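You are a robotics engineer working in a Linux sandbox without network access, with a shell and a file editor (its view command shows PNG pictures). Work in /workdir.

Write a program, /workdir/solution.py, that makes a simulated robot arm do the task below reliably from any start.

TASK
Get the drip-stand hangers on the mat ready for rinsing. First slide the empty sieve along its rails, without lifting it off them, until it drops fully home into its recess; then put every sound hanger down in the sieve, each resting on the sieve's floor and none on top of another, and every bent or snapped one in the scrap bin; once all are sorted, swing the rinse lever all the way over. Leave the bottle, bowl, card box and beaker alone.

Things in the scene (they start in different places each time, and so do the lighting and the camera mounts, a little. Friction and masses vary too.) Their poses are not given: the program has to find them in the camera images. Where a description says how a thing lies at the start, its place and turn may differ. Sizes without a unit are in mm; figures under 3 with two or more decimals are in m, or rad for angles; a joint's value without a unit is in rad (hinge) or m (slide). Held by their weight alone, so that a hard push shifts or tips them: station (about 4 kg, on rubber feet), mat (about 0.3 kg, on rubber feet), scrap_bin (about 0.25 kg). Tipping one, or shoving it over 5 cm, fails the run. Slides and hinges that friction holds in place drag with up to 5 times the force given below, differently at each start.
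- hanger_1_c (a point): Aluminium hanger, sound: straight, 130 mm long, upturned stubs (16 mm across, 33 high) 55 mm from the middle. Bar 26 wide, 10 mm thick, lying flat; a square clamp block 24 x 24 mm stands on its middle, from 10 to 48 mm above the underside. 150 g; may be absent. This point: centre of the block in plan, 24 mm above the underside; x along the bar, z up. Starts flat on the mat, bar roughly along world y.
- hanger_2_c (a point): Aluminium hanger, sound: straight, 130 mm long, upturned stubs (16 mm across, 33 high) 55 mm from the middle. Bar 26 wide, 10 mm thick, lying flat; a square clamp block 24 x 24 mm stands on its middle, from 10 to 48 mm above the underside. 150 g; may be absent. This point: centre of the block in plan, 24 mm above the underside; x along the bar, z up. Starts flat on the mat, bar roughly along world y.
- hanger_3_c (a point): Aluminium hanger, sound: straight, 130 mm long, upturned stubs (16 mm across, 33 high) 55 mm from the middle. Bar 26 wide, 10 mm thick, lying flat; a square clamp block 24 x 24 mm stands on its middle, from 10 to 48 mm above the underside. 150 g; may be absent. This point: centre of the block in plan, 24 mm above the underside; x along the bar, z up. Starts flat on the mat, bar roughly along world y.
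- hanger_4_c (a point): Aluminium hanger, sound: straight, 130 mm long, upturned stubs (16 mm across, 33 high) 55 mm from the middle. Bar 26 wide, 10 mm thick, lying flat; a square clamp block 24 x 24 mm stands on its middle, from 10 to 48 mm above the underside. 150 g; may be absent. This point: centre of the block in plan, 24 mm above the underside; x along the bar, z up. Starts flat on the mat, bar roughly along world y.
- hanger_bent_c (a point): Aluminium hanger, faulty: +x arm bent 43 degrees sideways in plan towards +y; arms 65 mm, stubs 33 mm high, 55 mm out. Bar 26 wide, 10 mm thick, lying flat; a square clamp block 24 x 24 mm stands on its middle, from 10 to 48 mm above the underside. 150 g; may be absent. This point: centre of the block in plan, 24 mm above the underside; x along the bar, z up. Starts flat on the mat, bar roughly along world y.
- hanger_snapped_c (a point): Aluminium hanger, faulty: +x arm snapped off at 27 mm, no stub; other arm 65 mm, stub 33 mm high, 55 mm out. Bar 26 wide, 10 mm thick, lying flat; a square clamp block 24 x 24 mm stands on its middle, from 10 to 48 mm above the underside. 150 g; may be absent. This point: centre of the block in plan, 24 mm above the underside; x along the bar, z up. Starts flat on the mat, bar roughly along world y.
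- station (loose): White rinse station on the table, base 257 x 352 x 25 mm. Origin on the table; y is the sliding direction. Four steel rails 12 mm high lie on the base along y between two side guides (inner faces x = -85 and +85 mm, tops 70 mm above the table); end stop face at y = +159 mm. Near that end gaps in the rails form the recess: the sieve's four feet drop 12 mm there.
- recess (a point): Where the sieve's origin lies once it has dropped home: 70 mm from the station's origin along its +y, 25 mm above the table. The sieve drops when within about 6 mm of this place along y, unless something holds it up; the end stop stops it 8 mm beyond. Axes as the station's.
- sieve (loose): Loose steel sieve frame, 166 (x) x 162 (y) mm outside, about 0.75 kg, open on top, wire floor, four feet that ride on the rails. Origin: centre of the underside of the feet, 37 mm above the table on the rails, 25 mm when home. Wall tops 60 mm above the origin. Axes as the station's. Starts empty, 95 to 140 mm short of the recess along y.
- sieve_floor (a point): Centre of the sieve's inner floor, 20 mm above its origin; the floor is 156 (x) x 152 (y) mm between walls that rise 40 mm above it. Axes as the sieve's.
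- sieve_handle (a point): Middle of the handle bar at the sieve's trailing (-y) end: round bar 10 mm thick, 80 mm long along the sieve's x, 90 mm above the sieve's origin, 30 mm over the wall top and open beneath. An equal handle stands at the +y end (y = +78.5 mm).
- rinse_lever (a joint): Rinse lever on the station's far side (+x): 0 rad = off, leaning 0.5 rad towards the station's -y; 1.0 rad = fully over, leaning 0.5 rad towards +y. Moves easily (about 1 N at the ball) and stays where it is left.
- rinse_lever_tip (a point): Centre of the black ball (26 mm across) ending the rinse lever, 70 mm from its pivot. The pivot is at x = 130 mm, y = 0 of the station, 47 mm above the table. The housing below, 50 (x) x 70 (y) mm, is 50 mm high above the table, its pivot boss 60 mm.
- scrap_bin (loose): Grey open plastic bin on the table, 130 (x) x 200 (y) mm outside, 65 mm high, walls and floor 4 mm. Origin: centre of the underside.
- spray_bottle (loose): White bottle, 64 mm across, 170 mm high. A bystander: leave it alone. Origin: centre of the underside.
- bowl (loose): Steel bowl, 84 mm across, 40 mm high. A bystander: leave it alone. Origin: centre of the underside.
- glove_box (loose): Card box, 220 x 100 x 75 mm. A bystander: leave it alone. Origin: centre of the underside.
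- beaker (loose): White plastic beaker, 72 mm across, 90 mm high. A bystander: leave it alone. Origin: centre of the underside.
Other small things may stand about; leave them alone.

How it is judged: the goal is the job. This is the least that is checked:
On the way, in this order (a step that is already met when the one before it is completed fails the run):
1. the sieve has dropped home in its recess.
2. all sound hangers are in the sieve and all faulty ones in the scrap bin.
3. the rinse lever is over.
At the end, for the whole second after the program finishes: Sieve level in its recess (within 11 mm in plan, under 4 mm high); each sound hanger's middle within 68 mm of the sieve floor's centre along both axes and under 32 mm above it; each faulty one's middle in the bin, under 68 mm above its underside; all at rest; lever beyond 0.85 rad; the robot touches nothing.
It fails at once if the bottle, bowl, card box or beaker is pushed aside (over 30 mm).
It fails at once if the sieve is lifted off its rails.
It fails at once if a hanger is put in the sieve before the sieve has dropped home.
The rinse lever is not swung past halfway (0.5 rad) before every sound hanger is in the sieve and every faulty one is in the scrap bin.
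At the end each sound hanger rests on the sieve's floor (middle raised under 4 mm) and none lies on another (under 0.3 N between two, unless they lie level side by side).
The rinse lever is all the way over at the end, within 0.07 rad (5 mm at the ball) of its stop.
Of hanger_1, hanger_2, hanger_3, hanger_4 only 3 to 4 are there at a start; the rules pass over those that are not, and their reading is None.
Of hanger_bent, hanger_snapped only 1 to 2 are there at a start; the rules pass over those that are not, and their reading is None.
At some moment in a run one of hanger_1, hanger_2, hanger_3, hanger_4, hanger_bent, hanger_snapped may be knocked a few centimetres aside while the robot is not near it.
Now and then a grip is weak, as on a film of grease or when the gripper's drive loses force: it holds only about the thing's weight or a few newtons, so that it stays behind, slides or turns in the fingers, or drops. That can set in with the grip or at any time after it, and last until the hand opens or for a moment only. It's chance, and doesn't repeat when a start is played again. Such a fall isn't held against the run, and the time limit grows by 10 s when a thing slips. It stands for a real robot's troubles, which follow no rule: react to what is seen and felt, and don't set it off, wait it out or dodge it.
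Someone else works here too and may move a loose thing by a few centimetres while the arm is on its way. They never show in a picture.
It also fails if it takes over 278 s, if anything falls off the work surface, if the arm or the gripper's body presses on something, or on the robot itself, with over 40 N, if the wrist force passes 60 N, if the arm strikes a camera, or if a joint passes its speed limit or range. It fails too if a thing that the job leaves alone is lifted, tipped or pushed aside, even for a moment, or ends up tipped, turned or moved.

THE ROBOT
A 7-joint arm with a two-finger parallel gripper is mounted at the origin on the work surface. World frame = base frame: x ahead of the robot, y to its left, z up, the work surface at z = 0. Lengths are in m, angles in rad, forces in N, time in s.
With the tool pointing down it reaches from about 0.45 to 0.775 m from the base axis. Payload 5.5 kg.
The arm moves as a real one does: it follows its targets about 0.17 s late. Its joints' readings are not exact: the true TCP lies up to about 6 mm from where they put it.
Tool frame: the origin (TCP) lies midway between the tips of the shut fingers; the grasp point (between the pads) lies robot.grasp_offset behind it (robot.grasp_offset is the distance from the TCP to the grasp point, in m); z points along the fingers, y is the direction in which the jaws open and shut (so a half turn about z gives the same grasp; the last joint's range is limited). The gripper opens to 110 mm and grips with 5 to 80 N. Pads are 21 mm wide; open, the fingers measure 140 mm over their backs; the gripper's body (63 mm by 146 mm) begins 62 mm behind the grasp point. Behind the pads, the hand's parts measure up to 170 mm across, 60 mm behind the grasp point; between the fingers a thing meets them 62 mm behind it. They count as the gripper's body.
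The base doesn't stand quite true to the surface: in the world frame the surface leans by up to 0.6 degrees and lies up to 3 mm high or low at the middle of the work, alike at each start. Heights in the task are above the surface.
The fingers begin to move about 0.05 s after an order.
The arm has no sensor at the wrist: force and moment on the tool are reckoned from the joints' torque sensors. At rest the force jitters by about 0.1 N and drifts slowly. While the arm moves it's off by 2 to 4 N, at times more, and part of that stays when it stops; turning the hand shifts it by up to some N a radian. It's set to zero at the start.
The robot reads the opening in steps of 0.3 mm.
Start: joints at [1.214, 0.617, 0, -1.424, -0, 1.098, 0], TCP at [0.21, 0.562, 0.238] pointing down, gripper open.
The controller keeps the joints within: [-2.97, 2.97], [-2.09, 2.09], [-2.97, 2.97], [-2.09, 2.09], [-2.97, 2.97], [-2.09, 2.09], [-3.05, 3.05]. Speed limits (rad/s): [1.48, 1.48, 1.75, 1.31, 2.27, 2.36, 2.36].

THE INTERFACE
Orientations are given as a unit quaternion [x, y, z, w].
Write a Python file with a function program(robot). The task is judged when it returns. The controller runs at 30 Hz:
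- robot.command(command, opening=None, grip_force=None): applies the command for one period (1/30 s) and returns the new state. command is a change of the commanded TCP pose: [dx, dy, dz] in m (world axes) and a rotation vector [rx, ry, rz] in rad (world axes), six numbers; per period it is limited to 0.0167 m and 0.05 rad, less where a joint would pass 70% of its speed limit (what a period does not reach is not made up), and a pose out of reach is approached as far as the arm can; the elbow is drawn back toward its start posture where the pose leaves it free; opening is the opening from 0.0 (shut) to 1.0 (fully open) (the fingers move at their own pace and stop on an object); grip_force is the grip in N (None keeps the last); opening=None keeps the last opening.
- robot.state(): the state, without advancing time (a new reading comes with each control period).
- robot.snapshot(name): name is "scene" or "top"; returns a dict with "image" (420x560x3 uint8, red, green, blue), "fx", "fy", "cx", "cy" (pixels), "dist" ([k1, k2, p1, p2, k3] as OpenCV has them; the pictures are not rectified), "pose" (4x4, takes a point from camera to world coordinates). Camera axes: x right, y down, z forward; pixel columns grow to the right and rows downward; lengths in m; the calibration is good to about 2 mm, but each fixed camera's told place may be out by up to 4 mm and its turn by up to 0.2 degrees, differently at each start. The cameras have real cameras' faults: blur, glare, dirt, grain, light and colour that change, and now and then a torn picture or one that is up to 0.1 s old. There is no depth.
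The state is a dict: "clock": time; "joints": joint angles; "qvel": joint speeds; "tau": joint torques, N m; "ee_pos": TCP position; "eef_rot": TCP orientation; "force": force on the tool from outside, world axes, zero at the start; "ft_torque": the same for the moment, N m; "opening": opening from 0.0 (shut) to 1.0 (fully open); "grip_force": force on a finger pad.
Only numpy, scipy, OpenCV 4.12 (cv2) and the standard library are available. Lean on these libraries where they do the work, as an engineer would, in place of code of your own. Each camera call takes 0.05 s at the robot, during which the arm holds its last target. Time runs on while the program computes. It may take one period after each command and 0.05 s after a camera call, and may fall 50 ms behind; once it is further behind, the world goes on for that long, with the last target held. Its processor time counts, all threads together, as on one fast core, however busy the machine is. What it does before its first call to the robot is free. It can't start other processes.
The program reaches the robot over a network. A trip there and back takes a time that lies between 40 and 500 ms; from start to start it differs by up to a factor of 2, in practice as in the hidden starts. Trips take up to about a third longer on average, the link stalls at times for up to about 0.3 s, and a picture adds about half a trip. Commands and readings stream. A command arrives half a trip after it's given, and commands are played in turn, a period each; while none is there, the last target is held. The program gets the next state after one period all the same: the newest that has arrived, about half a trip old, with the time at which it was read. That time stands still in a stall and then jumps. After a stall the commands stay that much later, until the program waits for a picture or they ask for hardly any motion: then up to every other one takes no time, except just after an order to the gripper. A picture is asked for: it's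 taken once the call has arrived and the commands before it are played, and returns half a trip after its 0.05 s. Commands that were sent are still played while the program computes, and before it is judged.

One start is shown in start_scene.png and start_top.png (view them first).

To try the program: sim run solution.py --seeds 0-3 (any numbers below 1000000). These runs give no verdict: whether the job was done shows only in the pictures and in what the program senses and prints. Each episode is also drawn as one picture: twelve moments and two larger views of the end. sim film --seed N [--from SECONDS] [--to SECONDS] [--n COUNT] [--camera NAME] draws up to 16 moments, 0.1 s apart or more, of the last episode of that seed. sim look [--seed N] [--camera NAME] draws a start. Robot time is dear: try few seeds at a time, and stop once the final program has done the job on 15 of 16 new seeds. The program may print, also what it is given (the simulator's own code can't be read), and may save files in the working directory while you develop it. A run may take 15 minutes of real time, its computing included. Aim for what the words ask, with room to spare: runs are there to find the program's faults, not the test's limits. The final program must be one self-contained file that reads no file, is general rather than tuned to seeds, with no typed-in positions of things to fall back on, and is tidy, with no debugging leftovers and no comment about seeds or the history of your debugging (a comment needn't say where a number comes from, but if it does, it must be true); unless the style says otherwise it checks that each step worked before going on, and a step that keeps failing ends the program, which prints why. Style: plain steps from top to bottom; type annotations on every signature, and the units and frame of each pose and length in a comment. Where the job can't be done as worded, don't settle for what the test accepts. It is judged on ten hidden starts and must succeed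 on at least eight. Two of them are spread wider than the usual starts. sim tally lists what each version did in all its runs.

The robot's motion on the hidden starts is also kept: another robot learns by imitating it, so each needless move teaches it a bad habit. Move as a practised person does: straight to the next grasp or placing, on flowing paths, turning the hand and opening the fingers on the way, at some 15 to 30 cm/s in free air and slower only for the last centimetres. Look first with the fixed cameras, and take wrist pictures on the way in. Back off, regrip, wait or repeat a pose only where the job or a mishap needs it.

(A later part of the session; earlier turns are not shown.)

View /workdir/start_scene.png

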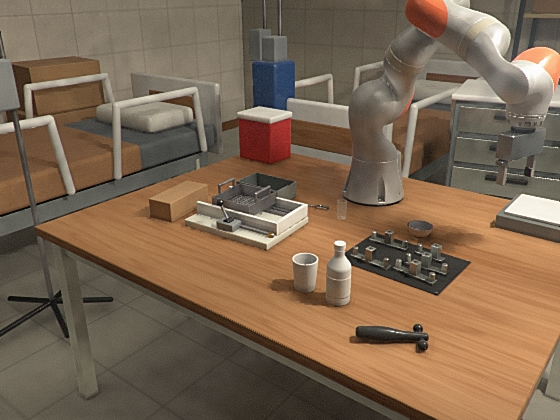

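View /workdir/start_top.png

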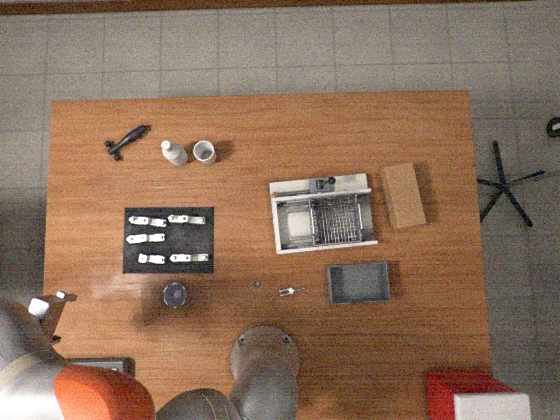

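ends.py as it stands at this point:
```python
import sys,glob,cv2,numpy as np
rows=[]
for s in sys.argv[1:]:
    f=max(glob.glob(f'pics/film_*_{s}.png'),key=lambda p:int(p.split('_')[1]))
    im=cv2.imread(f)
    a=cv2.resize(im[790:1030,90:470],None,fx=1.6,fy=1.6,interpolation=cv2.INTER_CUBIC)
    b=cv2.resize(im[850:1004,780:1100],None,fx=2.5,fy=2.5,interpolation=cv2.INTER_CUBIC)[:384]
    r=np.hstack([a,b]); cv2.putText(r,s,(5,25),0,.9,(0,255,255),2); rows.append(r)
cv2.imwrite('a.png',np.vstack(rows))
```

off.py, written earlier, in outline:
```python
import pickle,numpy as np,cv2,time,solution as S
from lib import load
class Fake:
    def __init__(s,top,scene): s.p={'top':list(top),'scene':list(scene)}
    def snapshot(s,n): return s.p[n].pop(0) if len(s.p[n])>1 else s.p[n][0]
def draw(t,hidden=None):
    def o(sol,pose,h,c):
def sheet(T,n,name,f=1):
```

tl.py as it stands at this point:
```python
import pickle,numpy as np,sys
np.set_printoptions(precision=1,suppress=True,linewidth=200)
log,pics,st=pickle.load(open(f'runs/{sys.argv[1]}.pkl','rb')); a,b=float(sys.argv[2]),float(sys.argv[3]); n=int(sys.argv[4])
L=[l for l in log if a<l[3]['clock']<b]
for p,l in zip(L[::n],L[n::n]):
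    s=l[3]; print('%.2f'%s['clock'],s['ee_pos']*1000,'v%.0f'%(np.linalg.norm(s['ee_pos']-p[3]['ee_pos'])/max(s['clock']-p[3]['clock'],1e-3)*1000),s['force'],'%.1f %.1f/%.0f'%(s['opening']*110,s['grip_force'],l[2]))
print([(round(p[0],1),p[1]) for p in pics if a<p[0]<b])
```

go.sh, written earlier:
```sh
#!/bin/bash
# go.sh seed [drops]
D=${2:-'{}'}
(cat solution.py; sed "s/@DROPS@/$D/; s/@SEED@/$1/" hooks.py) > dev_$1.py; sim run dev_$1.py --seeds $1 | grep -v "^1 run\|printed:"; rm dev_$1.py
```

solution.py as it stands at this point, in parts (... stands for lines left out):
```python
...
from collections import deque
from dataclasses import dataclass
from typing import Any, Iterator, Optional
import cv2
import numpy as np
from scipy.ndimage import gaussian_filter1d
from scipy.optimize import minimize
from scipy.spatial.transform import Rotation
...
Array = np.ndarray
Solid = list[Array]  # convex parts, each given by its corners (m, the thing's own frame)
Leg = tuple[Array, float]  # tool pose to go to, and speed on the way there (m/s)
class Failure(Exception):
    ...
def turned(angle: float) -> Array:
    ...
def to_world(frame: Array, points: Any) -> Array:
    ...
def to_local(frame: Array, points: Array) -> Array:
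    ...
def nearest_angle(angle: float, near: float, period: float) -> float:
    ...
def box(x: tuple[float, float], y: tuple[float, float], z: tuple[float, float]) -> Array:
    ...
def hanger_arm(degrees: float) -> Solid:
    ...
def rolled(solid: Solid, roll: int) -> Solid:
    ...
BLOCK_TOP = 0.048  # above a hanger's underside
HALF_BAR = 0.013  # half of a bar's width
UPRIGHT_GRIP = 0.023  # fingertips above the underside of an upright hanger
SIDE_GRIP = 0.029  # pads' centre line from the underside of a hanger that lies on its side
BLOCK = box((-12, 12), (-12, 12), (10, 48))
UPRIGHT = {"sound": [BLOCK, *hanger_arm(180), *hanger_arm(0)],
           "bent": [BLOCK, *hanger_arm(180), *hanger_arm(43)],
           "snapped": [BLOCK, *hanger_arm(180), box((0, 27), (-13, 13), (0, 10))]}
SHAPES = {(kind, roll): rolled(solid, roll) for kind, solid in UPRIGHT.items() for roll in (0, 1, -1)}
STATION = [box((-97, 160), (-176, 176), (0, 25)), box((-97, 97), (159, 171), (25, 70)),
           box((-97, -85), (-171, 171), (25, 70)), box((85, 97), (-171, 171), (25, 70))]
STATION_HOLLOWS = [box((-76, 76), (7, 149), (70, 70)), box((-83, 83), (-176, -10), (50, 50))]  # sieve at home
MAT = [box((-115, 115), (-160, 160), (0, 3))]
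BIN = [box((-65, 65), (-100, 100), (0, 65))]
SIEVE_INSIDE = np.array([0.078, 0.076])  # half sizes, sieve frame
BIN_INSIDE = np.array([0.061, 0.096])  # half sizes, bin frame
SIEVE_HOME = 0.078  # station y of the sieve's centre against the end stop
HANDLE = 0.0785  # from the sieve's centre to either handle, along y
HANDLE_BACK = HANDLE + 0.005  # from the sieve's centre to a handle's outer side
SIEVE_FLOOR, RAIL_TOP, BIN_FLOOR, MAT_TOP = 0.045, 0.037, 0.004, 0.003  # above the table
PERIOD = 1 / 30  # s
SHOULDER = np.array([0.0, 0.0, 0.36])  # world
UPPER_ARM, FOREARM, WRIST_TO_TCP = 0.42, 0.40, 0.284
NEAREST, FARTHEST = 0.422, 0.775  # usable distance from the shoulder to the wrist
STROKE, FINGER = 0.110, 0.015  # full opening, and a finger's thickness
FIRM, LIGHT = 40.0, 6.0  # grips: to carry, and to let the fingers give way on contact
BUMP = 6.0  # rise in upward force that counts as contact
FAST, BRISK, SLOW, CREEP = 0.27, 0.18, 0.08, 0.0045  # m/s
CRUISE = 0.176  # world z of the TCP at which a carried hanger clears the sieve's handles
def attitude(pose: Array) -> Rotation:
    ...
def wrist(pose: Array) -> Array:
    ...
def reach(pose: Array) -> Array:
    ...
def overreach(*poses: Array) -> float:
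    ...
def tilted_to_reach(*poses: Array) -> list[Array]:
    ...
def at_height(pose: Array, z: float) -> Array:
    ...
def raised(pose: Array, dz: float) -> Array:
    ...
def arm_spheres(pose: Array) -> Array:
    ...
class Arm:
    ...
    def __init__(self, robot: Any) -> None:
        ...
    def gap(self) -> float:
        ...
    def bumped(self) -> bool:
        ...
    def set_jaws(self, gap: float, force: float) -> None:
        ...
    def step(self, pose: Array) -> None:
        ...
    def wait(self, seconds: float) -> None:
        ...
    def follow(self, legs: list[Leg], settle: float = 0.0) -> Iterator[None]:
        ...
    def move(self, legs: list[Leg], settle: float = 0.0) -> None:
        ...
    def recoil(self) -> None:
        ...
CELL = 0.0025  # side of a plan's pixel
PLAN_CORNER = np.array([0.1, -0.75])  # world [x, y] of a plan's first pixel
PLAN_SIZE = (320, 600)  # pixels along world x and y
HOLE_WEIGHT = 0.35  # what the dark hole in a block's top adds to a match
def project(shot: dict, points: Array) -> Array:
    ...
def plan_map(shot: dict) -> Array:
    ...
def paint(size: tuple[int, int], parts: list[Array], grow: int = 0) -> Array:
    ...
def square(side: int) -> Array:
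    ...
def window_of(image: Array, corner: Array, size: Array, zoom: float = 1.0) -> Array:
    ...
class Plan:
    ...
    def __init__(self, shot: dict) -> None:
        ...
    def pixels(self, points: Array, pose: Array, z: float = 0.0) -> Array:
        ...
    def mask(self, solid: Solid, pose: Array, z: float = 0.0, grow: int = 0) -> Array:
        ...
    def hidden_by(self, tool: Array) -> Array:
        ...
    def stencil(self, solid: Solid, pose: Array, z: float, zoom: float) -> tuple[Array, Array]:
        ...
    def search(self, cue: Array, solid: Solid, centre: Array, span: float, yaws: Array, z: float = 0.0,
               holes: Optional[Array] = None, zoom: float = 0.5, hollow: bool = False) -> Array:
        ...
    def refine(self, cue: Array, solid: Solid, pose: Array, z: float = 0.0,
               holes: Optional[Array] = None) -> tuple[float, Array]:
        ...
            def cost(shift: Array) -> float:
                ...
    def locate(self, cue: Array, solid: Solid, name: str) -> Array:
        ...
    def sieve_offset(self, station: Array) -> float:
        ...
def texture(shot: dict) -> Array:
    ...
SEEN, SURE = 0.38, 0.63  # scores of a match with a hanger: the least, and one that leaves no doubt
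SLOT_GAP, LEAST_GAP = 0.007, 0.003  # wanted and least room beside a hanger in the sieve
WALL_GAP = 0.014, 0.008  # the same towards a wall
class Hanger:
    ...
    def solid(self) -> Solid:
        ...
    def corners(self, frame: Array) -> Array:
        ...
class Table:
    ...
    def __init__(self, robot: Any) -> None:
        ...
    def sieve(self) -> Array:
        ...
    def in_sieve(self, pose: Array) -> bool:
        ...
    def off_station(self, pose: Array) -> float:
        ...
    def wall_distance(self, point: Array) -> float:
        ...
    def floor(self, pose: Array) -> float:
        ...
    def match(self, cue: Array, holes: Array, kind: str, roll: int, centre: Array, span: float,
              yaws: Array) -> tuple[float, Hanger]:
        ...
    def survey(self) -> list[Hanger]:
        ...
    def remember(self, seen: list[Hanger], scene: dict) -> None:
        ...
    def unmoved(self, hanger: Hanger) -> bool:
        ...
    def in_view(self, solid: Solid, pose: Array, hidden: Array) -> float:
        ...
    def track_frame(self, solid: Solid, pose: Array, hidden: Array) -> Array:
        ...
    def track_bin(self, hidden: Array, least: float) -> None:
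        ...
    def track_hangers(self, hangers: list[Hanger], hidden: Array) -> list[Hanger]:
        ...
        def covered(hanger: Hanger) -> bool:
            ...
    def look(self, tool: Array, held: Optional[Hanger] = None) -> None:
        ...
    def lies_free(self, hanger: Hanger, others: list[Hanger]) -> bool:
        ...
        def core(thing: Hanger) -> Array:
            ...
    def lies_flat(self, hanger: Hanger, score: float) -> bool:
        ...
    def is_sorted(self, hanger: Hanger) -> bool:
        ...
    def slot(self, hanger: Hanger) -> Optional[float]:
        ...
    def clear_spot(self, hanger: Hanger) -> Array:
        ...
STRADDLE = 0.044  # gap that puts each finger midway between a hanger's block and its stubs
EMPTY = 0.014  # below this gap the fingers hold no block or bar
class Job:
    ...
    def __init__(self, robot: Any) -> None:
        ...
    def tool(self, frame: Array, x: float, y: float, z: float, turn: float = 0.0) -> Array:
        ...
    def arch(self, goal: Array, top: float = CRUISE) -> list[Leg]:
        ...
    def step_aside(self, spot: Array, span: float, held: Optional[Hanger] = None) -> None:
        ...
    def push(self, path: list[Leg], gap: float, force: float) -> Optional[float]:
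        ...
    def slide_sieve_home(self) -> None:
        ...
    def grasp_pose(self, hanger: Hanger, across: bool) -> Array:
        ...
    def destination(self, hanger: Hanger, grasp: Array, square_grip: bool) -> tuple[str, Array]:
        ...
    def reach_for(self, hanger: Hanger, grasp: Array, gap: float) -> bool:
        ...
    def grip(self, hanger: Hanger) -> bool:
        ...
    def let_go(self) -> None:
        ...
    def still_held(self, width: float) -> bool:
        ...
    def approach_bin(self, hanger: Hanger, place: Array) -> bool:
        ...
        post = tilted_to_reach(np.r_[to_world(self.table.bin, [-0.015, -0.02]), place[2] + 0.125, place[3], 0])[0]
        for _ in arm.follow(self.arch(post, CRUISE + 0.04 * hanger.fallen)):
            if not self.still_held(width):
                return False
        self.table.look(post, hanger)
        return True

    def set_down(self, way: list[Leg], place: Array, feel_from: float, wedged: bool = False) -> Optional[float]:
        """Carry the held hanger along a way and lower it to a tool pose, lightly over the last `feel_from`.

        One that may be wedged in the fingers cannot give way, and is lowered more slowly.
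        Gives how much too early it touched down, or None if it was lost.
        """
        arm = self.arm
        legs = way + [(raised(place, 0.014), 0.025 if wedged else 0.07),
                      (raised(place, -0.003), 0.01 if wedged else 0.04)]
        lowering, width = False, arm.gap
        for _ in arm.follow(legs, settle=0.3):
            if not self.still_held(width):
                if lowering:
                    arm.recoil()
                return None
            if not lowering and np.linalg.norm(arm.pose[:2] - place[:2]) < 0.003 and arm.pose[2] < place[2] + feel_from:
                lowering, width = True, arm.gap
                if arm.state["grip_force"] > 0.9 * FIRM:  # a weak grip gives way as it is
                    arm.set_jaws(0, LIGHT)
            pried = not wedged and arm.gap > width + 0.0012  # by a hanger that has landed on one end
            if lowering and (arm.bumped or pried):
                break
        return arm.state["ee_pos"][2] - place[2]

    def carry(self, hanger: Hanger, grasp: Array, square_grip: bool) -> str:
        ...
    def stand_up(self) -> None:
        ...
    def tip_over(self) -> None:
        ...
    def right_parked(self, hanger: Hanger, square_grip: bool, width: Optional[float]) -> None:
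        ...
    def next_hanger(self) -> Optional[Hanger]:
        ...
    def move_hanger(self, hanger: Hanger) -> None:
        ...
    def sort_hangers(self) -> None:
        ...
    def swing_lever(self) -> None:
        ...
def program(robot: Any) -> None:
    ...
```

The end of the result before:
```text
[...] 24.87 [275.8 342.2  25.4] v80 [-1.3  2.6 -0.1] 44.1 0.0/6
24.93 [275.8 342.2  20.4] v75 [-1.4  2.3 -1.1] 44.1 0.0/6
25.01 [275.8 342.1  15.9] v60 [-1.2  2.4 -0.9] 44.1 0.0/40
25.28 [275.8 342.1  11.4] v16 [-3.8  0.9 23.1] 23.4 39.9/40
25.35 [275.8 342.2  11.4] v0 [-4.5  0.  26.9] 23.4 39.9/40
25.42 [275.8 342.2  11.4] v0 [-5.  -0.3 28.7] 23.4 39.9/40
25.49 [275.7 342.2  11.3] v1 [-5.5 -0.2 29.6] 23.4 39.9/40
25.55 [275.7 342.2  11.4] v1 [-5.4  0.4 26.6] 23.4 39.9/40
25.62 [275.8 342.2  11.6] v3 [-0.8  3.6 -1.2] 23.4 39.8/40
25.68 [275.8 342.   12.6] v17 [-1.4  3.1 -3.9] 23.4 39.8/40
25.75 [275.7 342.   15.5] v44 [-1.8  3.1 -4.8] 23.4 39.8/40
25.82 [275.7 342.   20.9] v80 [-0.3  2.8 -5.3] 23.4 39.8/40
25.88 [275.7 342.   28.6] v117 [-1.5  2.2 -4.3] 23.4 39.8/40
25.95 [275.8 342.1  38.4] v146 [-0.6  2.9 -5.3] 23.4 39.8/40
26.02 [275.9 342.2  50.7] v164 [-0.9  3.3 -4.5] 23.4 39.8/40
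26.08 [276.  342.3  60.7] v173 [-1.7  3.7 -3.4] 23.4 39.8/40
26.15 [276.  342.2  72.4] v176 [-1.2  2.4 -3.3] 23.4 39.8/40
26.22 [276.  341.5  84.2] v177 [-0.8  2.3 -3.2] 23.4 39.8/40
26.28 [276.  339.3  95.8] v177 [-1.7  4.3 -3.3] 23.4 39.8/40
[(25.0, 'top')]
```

```bash
cd /workdir && md5sum solution.py && sim run solution.py --seeds 300-303 | grep -v drawn; sim tally | tail -1; python3 ends.py 300 301 302 303
```

View /workdir/a.png

```text
1d9480a4b354b7742c73cc0e7f241bf4  solution.py
seed 300: stopped at 17.97 s: the force at the wrist passed 60 N (17.97 s, 0.35 s of it while the program computed)
  peaks (forces smoothed over 0.04 s; joint_speed as a share of its limit): {'wrist_N': 63.22, 'joint_speed': 0.47}; upsets: ['scrap_bin was moved 15 mm at 4.8 s']
seed 301: ran (64.68 s, 0.5 s of it while the program computed)
  peaks (forces smoothed over 0.04 s; joint_speed as a share of its limit): {'wrist_N': 20.07, 'joint_speed': 0.49}; upsets: ['scrap_bin was moved 23 mm at 4.5 s']
seed 302: ran (73.01 s, 0.44 s of it while the program computed)
  peaks (forces smoothed over 0.04 s; joint_speed as a share of its limit): {'wrist_N': 17.49, 'joint_speed': 0.53}; upsets: ['scrap_bin was moved 35 mm at 5.4 s']
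seed 303: ran (49.53 s, 0.38 s of it while the program computed)
  peaks (forces smoothed over 0.04 s; joint_speed as a share of its limit): {'wrist_N': 17.76, 'joint_speed': 0.52}; upsets: ['hanger_snapped knocked at 48.0 s']
4 run
version 29, solution.py as it stands: 4 runs, on seeds 300-303; peak wrist force 63 N, highest fall 6 mm, largest shift of a thing to be left alone 0 mm
```

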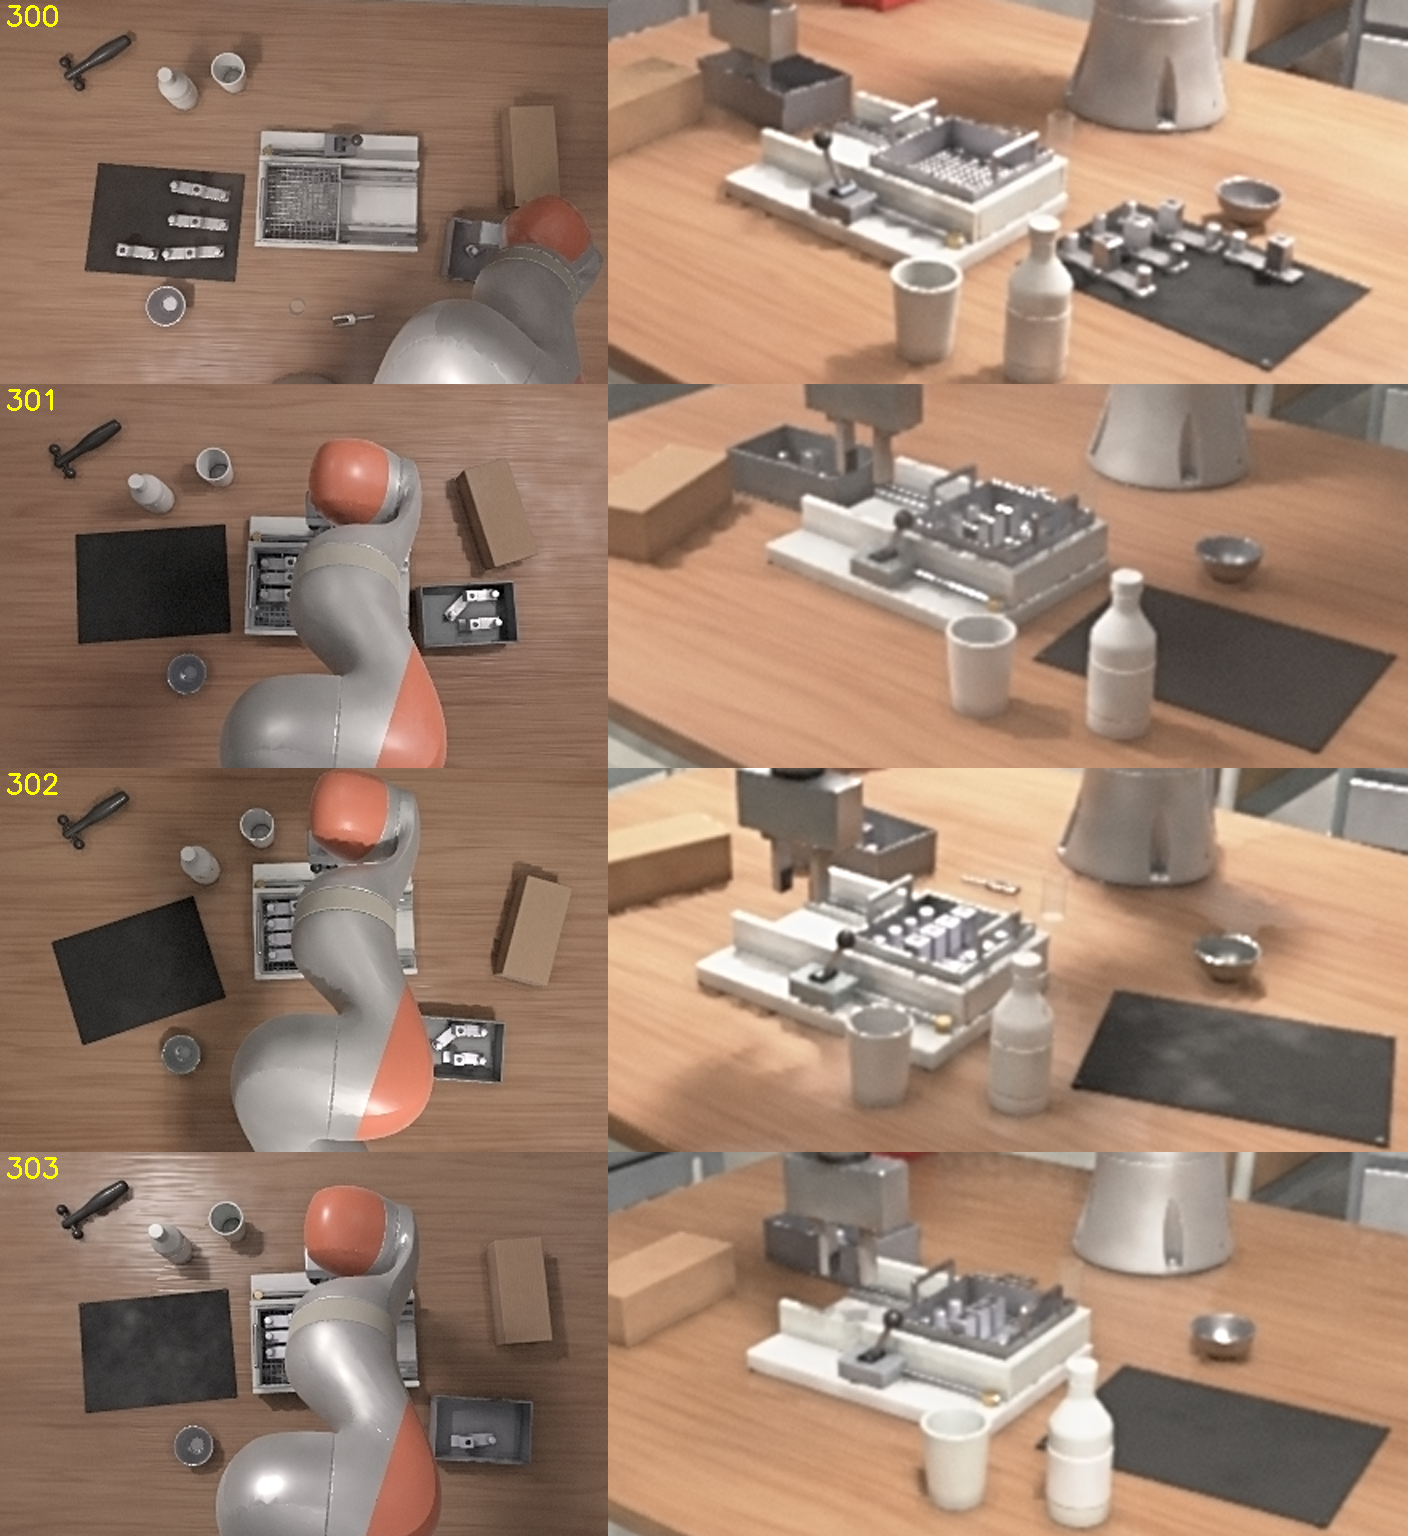

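```bash
cd /workdir && ./go.sh 300; cat > bv.py <<'E'
from off import *; import sys
log,pics,_=pickle.load(open(f'runs/{sys.argv[1]}.pkl','rb'))
t=S.Table(Fake([p[2] for p in pics[1:4]],[pics[0][2]])); T=[draw(t)[100:,430:]]; print(t.bin); G=[t.plan.grey]
for p in [p for p in pics if p[1]=='top' and p[3] is not None][:3]:
    t.plan=S.Plan(p[2]); h=t.plan.hidden_by(p[3]); v=t.in_view(S.BIN,t.bin,h)
    t.bin=t.track_frame(S.BIN,t.bin,h); print(p[0],v,t.bin); T.append(draw(t,h)[100:,430:]); G.append(t.plan.grey)
for g in G:
    im=cv2.cvtColor(S.window_of((g*255).astype(np.uint8),(0,0),np.array(S.PLAN_SIZE)*2,2),cv2.COLOR_GRAY2BGR)
    T.append(np.ascontiguousarray(im[200:1060,60:560].transpose(1,0,2)[::-1,::-1])[100:,430:])
sheet(T,len(G),'a.png',1)
E
python3 bv.py 300
```

View /workdir/a.png

```text
seed 300: stopped at 17.76 s: the force at the wrist passed 60 N (17.76 s, 0.15 s of it while the program computed)
  peaks (forces smoothed over 0.04 s; joint_speed as a share of its limit): {'wrist_N': 62.88, 'joint_speed': 0.47}; upsets: ['scrap_bin was moved 15 mm at 4.6 s']
    6.8 push felt -8.9
    15.5 bin shift [ -2. -13.  -0.] view 0.57
seed 300 drawn, picture: /workdir/pics/film_59_300.png
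[ 0.39998671 -0.39186642 -0.12831222]
11.25 1.0 [ 0.38626224 -0.39824249 -0.12617706]
15.525 0.620727979994443 [ 0.38457325 -0.41088879 -0.12702172]
Traceback (most recent call last):
  File "/workdir/bv.py", line 8, in <module>
    im=cv2.cvtColor(S.window_of((g*255).astype(np.uint8),(0,0),np.array(S.PLAN_SIZE)*2,2),cv2.COLOR_GRAY2BGR)
                    ~~~~~~~~~~~^^^^^^^^^^^^^^^^^^^^^^^^^^^^^^^^^^^^^^^^^^^^^^^^^^^^^^^^^^
  File "/workdir/solution.py", line 275, in window_of
    return cv2.warpAffine(image, np.array([[zoom, 0, -corner[0]], [0, zoom, -corner[1]]]), tuple(map(int, size)))
           ~~~~~~~~~~~~~~^^^^^^^^^^^^^^^^^^^^^^^^^^^^^^^^^^^^^^^^^^^^^^^^^^^^^^^^^^^^^^^^^^^^^^^^^^^^^^^^^^^^^^^^
cv2.error: OpenCV(4.12.0) /io/opencv/modules/imgproc/src/imgwarp.cpp:2729: error: (-215:Assertion failed) (M0.type() == CV_32F || M0.type() == CV_64F) && M0.rows == 2 && M0.cols == 3 in function 'warpAffine'
```

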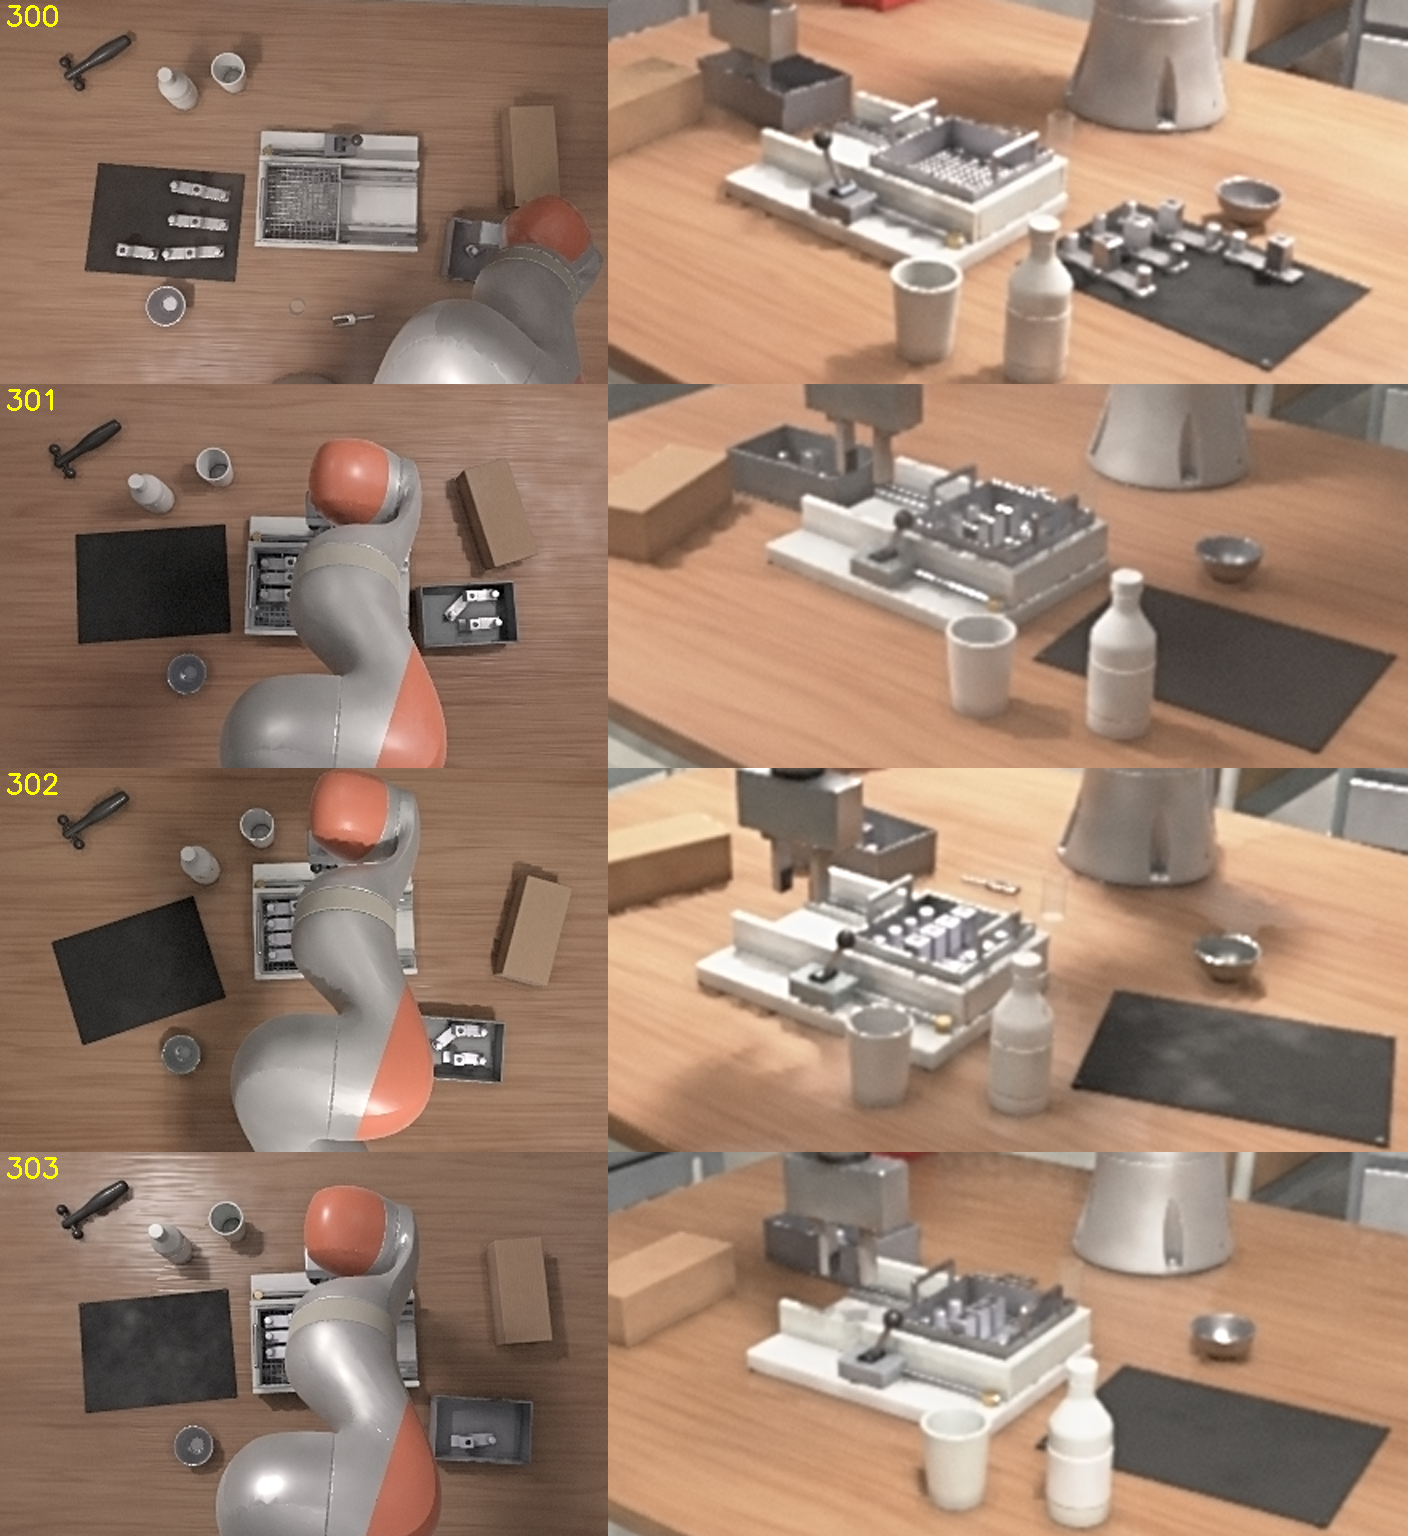

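```bash
cd /workdir && sed -i 's/PLAN_SIZE)\*2,2)/PLAN_SIZE)*2,2.)/' bv.py && python3 bv.py 300; python3 tl.py 300 15.9 18 1
```

View /workdir/a.png

```text
[ 0.39998671 -0.39186642 -0.12831222]
11.25 1.0 [ 0.38626224 -0.39824249 -0.12617706]
15.525 0.620727979994443 [ 0.38457325 -0.41088879 -0.12702172]
15.95 [ 370.  -416.2  154.1] v26 [-2.8  0.6  0.8] 23.7 29.9/40
15.98 [ 371.1 -416.3  153.1] v46 [-2.7  0.5  1.3] 23.7 29.9/40
16.02 [ 372.9 -416.4  151.7] v69 [-3.5 -0.3  0.4] 23.7 29.9/40
16.05 [ 375.2 -416.6  149.7] v90 [-3.4 -0.7  0. ] 23.7 29.9/40
16.08 [ 377.9 -416.8  147.5] v106 [-1.7 -0.6  0.1] 23.7 29.9/40
16.12 [ 381.  -416.9  145. ] v118 [-2.6 -1.3 -0.6] 23.7 29.9/40
16.16 [ 385.2 -417.2  141.6] v130 [-3.   0.3  0.7] 23.7 29.9/40
16.18 [ 387.8 -417.3  139.4] v136 [-2.6 -0.  -0.1] 23.7 29.9/40
16.21 [ 390.5 -417.4  137.2] v141 [-2.5 -0.1 -0.5] 23.7 29.9/40
16.25 [ 395.1 -417.6  133.4] v142 [-2.6 -1.4  0.2] 23.7 29.9/40
16.28 [ 398.7 -417.8  130.3] v144 [-3.1 -0.9  0.3] 23.7 29.9/40
16.32 [ 403.3 -418.   126.4] v143 [-1.8 -0.3  0.5] 23.7 29.9/40
16.35 [ 405.7 -418.1  124. ] v135 [-1.3 -0.4 -0.2] 23.7 29.9/40
16.39 [ 409.3 -418.2  120. ] v130 [-1.8 -0.8 -0.2] 23.7 29.9/40
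16.42 [ 411.  -418.3  117.6] v118 [-1.5 -0.7 -0.3] 23.7 29.9/40
16.45 [ 412.9 -418.3  114.5] v109 [-0.9 -1.6 -0.9] 23.7 29.9/40
16.48 [ 414.2 -418.4  111.4] v101 [-0.2 -1.  -0.3] 23.7 29.9/40
16.52 [ 415.1 -418.4  108.5] v91 [-0.6 -0.1 -0.1] 23.7 29.9/40
16.56 [ 415.9 -418.5  105. ] v86 [-1.1 -1.1 -1.1] 23.7 29.9/40
16.57 [ 416.2 -418.5  103.7] v81 [-1.  -1.5 -0.2] 23.7 29.9/40
16.62 [ 416.6 -418.4  100.4] v79 [-1.7 -0.8 -0.3] 23.7 29.9/40
16.66 [ 416.8 -418.5   97.3] v76 [-2.4 -0.5  0.6] 23.7 29.9/40
16.69 [ 416.9 -418.5   94.9] v71 [-1.4 -0.8 -0.5] 23.7 29.9/40
16.72 [ 417.1 -418.5   93.1] v73 [-1.3 -1.4 -0.1] 23.7 29.9/40
16.76 [ 417.1 -418.5   90.1] v72 [-0.6 -0.7  0.1] 23.7 29.9/40
16.79 [ 417.2 -418.5   87.8] v70 [-0.4 -0.1 -0.2] 23.7 29.9/40
16.82 [ 417.2 -418.5   86. ] v72 [-0.1  0.2  0. ] 23.7 29.9/40
16.85 [ 417.2 -418.5   83.6] v70 [-0.8  0.7 -0.1] 23.7 29.9/40
16.88 [ 417.2 -418.5   81.3] v71 [-0.4  0.5  0.3] 23.7 29.9/40
16.92 [ 417.3 -418.5   78.9] v70 [-0.9  0.3  0.8] 23.7 29.9/40
16.95 [ 417.3 -418.5   76.6] v70 [-1.4 -0.5  0.8] 23.7 29.9/40
16.98 [ 417.3 -418.5   74.3] v71 [-1.3 -1.   0.8] 23.7 29.9/40
17.02 [ 417.2 -418.5   71.3] v70 [-2.  -0.3  0.8] 23.7 29.9/40
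17.06 [ 417.2 -418.5   69. ] v71 [-1.9 -1.1 -0.2] 23.7 29.9/40
17.09 [ 417.3 -418.5   66.7] v69 [-0.8 -0.7  0.3] 23.7 29.9/40
17.12 [ 417.2 -418.5   64.9] v69 [-1.5 -1.   0.5] 23.7 29.9/40
17.16 [ 417.3 -418.5   62. ] v70 [-2.6 -0.9 -0.4] 23.7 29.9/40
17.18 [ 417.3 -418.5   60.8] v70 [-2.2 -0.8 -0.6] 23.7 29.9/40
17.22 [ 417.2 -418.5   57.9] v71 [-1.3  0.1 -0.1] 23.7 29.9/40
17.26 [ 417.3 -418.5   55. ] v69 [-1.7 -0.3 -0.4] 23.7 29.9/40
17.28 [ 417.3 -418.5   53.3] v68 [-0.8 -0.2  0.2] 23.7 29.9/40
17.32 [ 417.3 -418.5   51.1] v67 [-0.8  0.2 -0.2] 23.7 29.9/40
17.36 [ 417.2 -418.5   48.5] v63 [-0.3  0.3 -1.4] 23.7 29.9/40
17.38 [ 417.2 -418.5   47.5] v60 [ 0.   0.2 -1.1] 23.7 29.9/40
17.42 [ 417.2 -418.5   45.1] v56 [-0.3 -0.3 -1.7] 23.7 29.9/40
17.45 [ 417.2 -418.5   43.4] v52 [-0.7 -0.8 -0.8] 23.7 29.9/40
17.48 [ 417.2 -418.5   41.8] v47 [-0.7 -0.5 -0.9] 23.7 29.9/40
17.52 [ 417.2 -418.5   40.3] v46 [-1.5 -0.7 -0.5] 23.7 29.9/40
17.56 [ 417.2 -418.5   38.5] v43 [-1.9 -1.1  0.6] 23.7 29.9/40
17.59 [ 417.2 -418.5   37.1] v43 [-1.4 -0.6  0.9] 23.7 29.9/40
17.62 [ 417.2 -418.5   36. ] v41 [-1.  -1.4  1.2] 23.7 29.9/40
17.65 [ 417.3 -418.5   34.7] v40 [-0.9 -1.6  5.2] 23.7 29.9/40
17.68 [ 417.4 -418.6   33.5] v38 [-0.9 -0.5  5. ] 23.7 29.9/40
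17.73 [ 417.5 -418.6   32.4] v27 [-12.1  14.4  83. ] 23.7 40.2/40
[]
```

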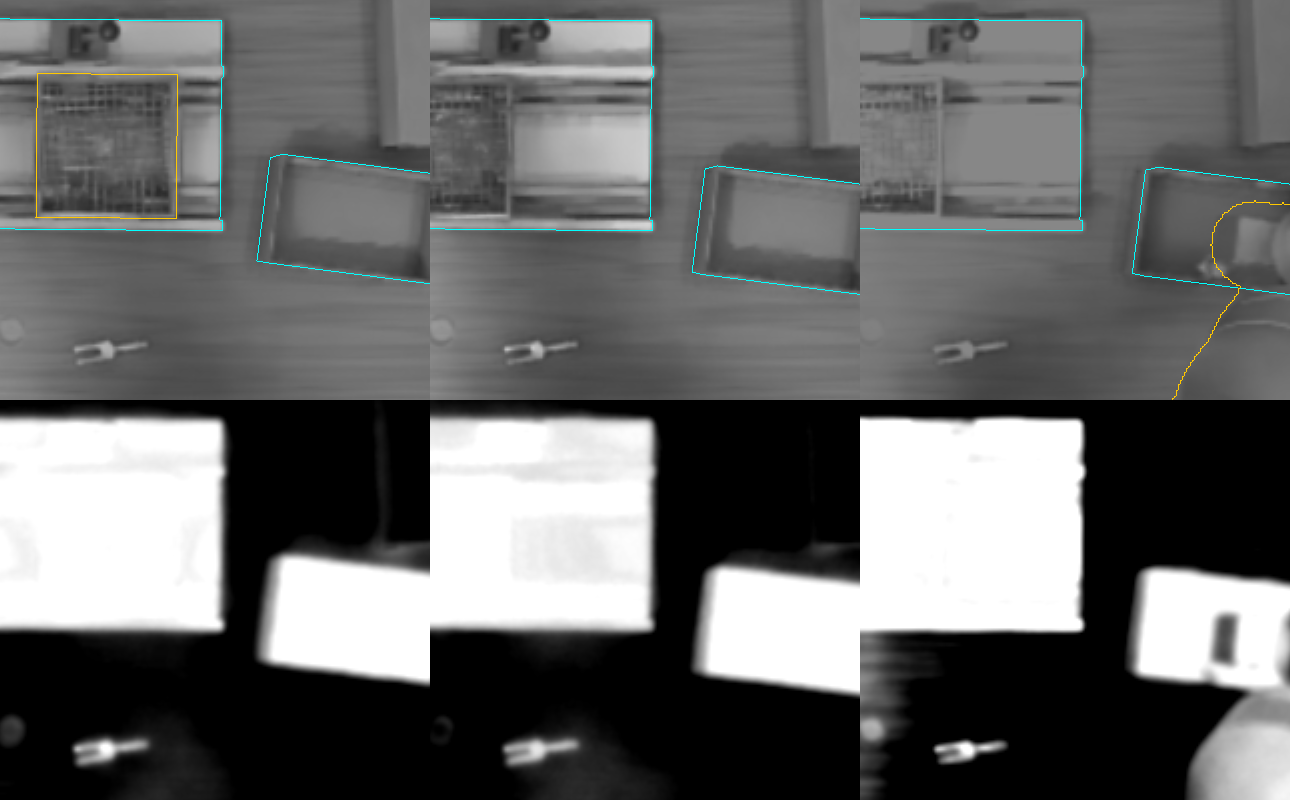

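```bash
cd /workdir && python3 tl.py 300 10.9 12.6 2; python3 - <<'E'
import pickle,glob,numpy as np,itertools
for f in sorted(glob.glob('runs/*.pkl')):
    log,_,_=pickle.load(open(f,'rb'))
    for k,g in itertools.groupby(log,lambda l:l[2]==40 and l[1]==0):
        g=list(g)
        if k and len(g)>25:
            F=np.array([l[3]['grip_force'] for l in g[15:]])
            if F.min()<36: print(f,round(g[0][3]['clock'],1),'gap',round(g[15][3]['opening']*110,1),np.round(F[::6]).astype(int))
E
```

```text
10.97 [515.  384.4  32.3] v68 [-0.8 -0.8  0.4] 44.1 0.0/6
11.04 [515.  384.4  29.2] v47 [-0.9 -0.2  0.1] 44.1 0.0/6
11.10 [515.  384.4  27.7] v27 [-0.4 -0.8  0.7] 44.1 0.0/6
11.18 [515.  384.4  26.7] v13 [-0.5 -0.6  0.8] 44.1 0.0/40
11.25 [515.1 384.5  26.3] v5 [-0.3 -0.8  1.3] 44.1 0.0/40
11.46 [515.1 384.4  26.1] v1 [-0.2 -1.3  4.2] 23.7 40.0/40
11.53 [515.1 384.4  26.1] v1 [-0.2 -1.3  4.4] 23.7 40.0/40
11.60 [515.1 384.4  26. ] v0 [-0.3 -1.4  4.5] 23.7 40.0/40
11.66 [515.1 384.4  26.1] v1 [-0.2 -1.4  4.4] 23.7 40.0/40
11.72 [515.1 384.4  26.2] v2 [ 0.  -1.7  2.1] 23.7 39.9/40
11.80 [515.  384.4  26.8] v9 [-0.5 -0.7 -1.4] 23.7 39.9/40
11.86 [515.  384.3  28.6] v31 [-0.2 -1.  -2.4] 23.7 39.9/40
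11.93 [514.9 384.3  32.7] v62 [-1.8 -0.7 -2.9] 23.7 39.9/40
11.99 [514.9 384.3  39.3] v99 [-1.2 -0.8 -2.6] 23.7 39.9/40
12.06 [515.  384.4  48.2] v133 [-1.7 -1.7 -4.8] 23.7 39.9/40
12.12 [515.1 384.4  58.6] v156 [-2.3 -0.8 -3. ] 23.7 39.9/40
12.20 [515.1 384.4  71.3] v169 [-1.8 -0.1 -1.9] 23.7 39.9/40
12.26 [515.1 384.   81.4] v174 [-1.7 -0.6 -2.3] 23.7 33.0/40
12.32 [514.7 382.3  92.9] v174 [-0.6  1.  -3.7] 23.7 30.0/40
12.39 [514.1 378.4 104.3] v180 [-1.9  0.4 -1.9] 23.7 29.9/40
12.46 [512.8 371.4 115.1] v194 [-0.7  1.9 -1.9] 23.7 29.9/40
12.52 [511.3 362.8 124.1] v216 [-0.8  1.4 -2.5] 23.7 29.9/40
12.59 [509.  348.9 135.3] v239 [-1.9  2.  -1.7] 23.7 29.9/40
[(11.2, 'top')]
runs/203.pkl 48.5 gap 23.7 [40 40 40 13 40 40 40 40 40 40 40]
runs/22.pkl 24.0 gap 23.7 [40 40 40 40 40 40 30 40 40 40 40 40]
runs/300.pkl 11.2 gap 23.7 [40 40 40 30 30 30 30 30 30 30 30 30 30 30 30 30 30 30 30 30 30 30 30 30
 30 30 30 30 30]
runs/8.pkl 96.7 gap 23.7 [40 40 40 40 40 40 40 40 40 40]
```

```bash
cd /workdir && python3 - <<'E'
s=open('solution.py').read()
a='''                if arm.state["grip_force"] > 0.9 * FIRM:  # a weak grip gives way as it is
                    arm.set_jaws(0, LIGHT)
'''
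assert s.count(a)==1
s=s.replace(a,'''            if lowering and arm.state["grip_force"] > 1.3 * LIGHT:  # a grip that is weaker gives way as it is
                arm.set_jaws(0, LIGHT)
''')
open('solution.py','w').write(s)
E
grep -n "def set_down" -A28 solution.py; sim run solution.py --seeds 300 | grep -v drawn;  sim run solution.py --seeds 400-403 | grep -v drawn; sim tally | tail -1; python3 ends.py 400 401 402 403
```

View /workdir/a.png

```text
850:    def set_down(self, way: list[Leg], place: Array, feel_from: float, wedged: bool = False) -> Optional[float]:
851-        """Carry the held hanger along a way and lower it to a tool pose, lightly over the last `feel_from`.
852-
853-        One that may be wedged in the fingers cannot give way, and is lowered more slowly.
854-        Gives how much too early it touched down, or None if it was lost.
855-        """
856-        arm = self.arm
857-        legs = way + [(raised(place, 0.014), 0.025 if wedged else 0.07),
858-                      (raised(place, -0.003), 0.01 if wedged else 0.04)]
859-        lowering, width = False, arm.gap
860-        for _ in arm.follow(legs, settle=0.3):
861-            if not self.still_held(width):
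862-                if lowering:
863-                    arm.recoil()
864-                return None
865-            if not lowering and np.linalg.norm(arm.pose[:2] - place[:2]) < 0.003 and arm.pose[2] < place[2] + feel_from:
866-                lowering, width = True, arm.gap
867-            if lowering and arm.state["grip_force"] > 1.3 * LIGHT:  # a grip that is weaker gives way as it is
868-                arm.set_jaws(0, LIGHT)
869-            pried = not wedged and arm.gap > width + 0.0012  # by a hanger that has landed on one end
870-            if lowering and (arm.bumped or pried):
871-                break
872-        return arm.state["ee_pos"][2] - place[2]
873-
874-    def carry(self, hanger: Hanger, grasp: Array, square_grip: bool) -> str:
875-        """Take the held hanger to its destination and let go; gives where it lies, or "lost"."""
876-        arm, table = self.arm, self.table
877-        if table.in_sieve(hanger.pose):  # come up midway between the handles, which overhang the floor
878-            middle = self.tool(table.sieve, to_local(table.sieve, grasp[:2] - self.bias)[0], 0, grasp[2] + 0.025)
seed 300: ran (61.44 s, 0.31 s of it while the program computed)
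  peaks (forces smoothed over 0.04 s; joint_speed as a share of its limit): {'wrist_N': 19.12, 'joint_speed': 0.51}; upsets: ['scrap_bin was moved 15 mm at 4.8 s']
1 run
seed 400: ran (90.02 s, 0.33 s of it while the program computed)
  peaks (forces smoothed over 0.04 s; joint_speed as a share of its limit): {'wrist_N': 18.37, 'joint_speed': 0.53}; upsets: ['hanger_4 knocked at 50.6 s']
seed 401: ran (49.97 s, 0.49 s of it while the program computed)
  peaks (forces smoothed over 0.04 s; joint_speed as a share of its limit): {'wrist_N': 20.04, 'joint_speed': 0.52}; upsets: ['scrap_bin was moved 19 mm at 5.1 s']
seed 402: ran (65.32 s, 0.35 s of it while the program computed)
  peaks (forces smoothed over 0.04 s; joint_speed as a share of its limit): {'wrist_N': 18.45, 'joint_speed': 0.53}; upsets: ['scrap_bin was moved 20 mm at 4.4 s']
seed 403: ran (62.61 s, 0.36 s of it while the program computed)
  peaks (forces smoothed over 0.04 s; joint_speed as a share of its limit): {'wrist_N': 17.59, 'joint_speed': 0.53}; upsets: ['scrap_bin was moved 28 mm at 6.0 s', 'hanger_2 knocked at 6.8 s']
4 run
version 31, solution.py as it stands: 5 runs, on seeds 300,400-403; peak wrist force 20 N, highest fall 6 mm, largest shift of a thing to be left alone 0 mm
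```

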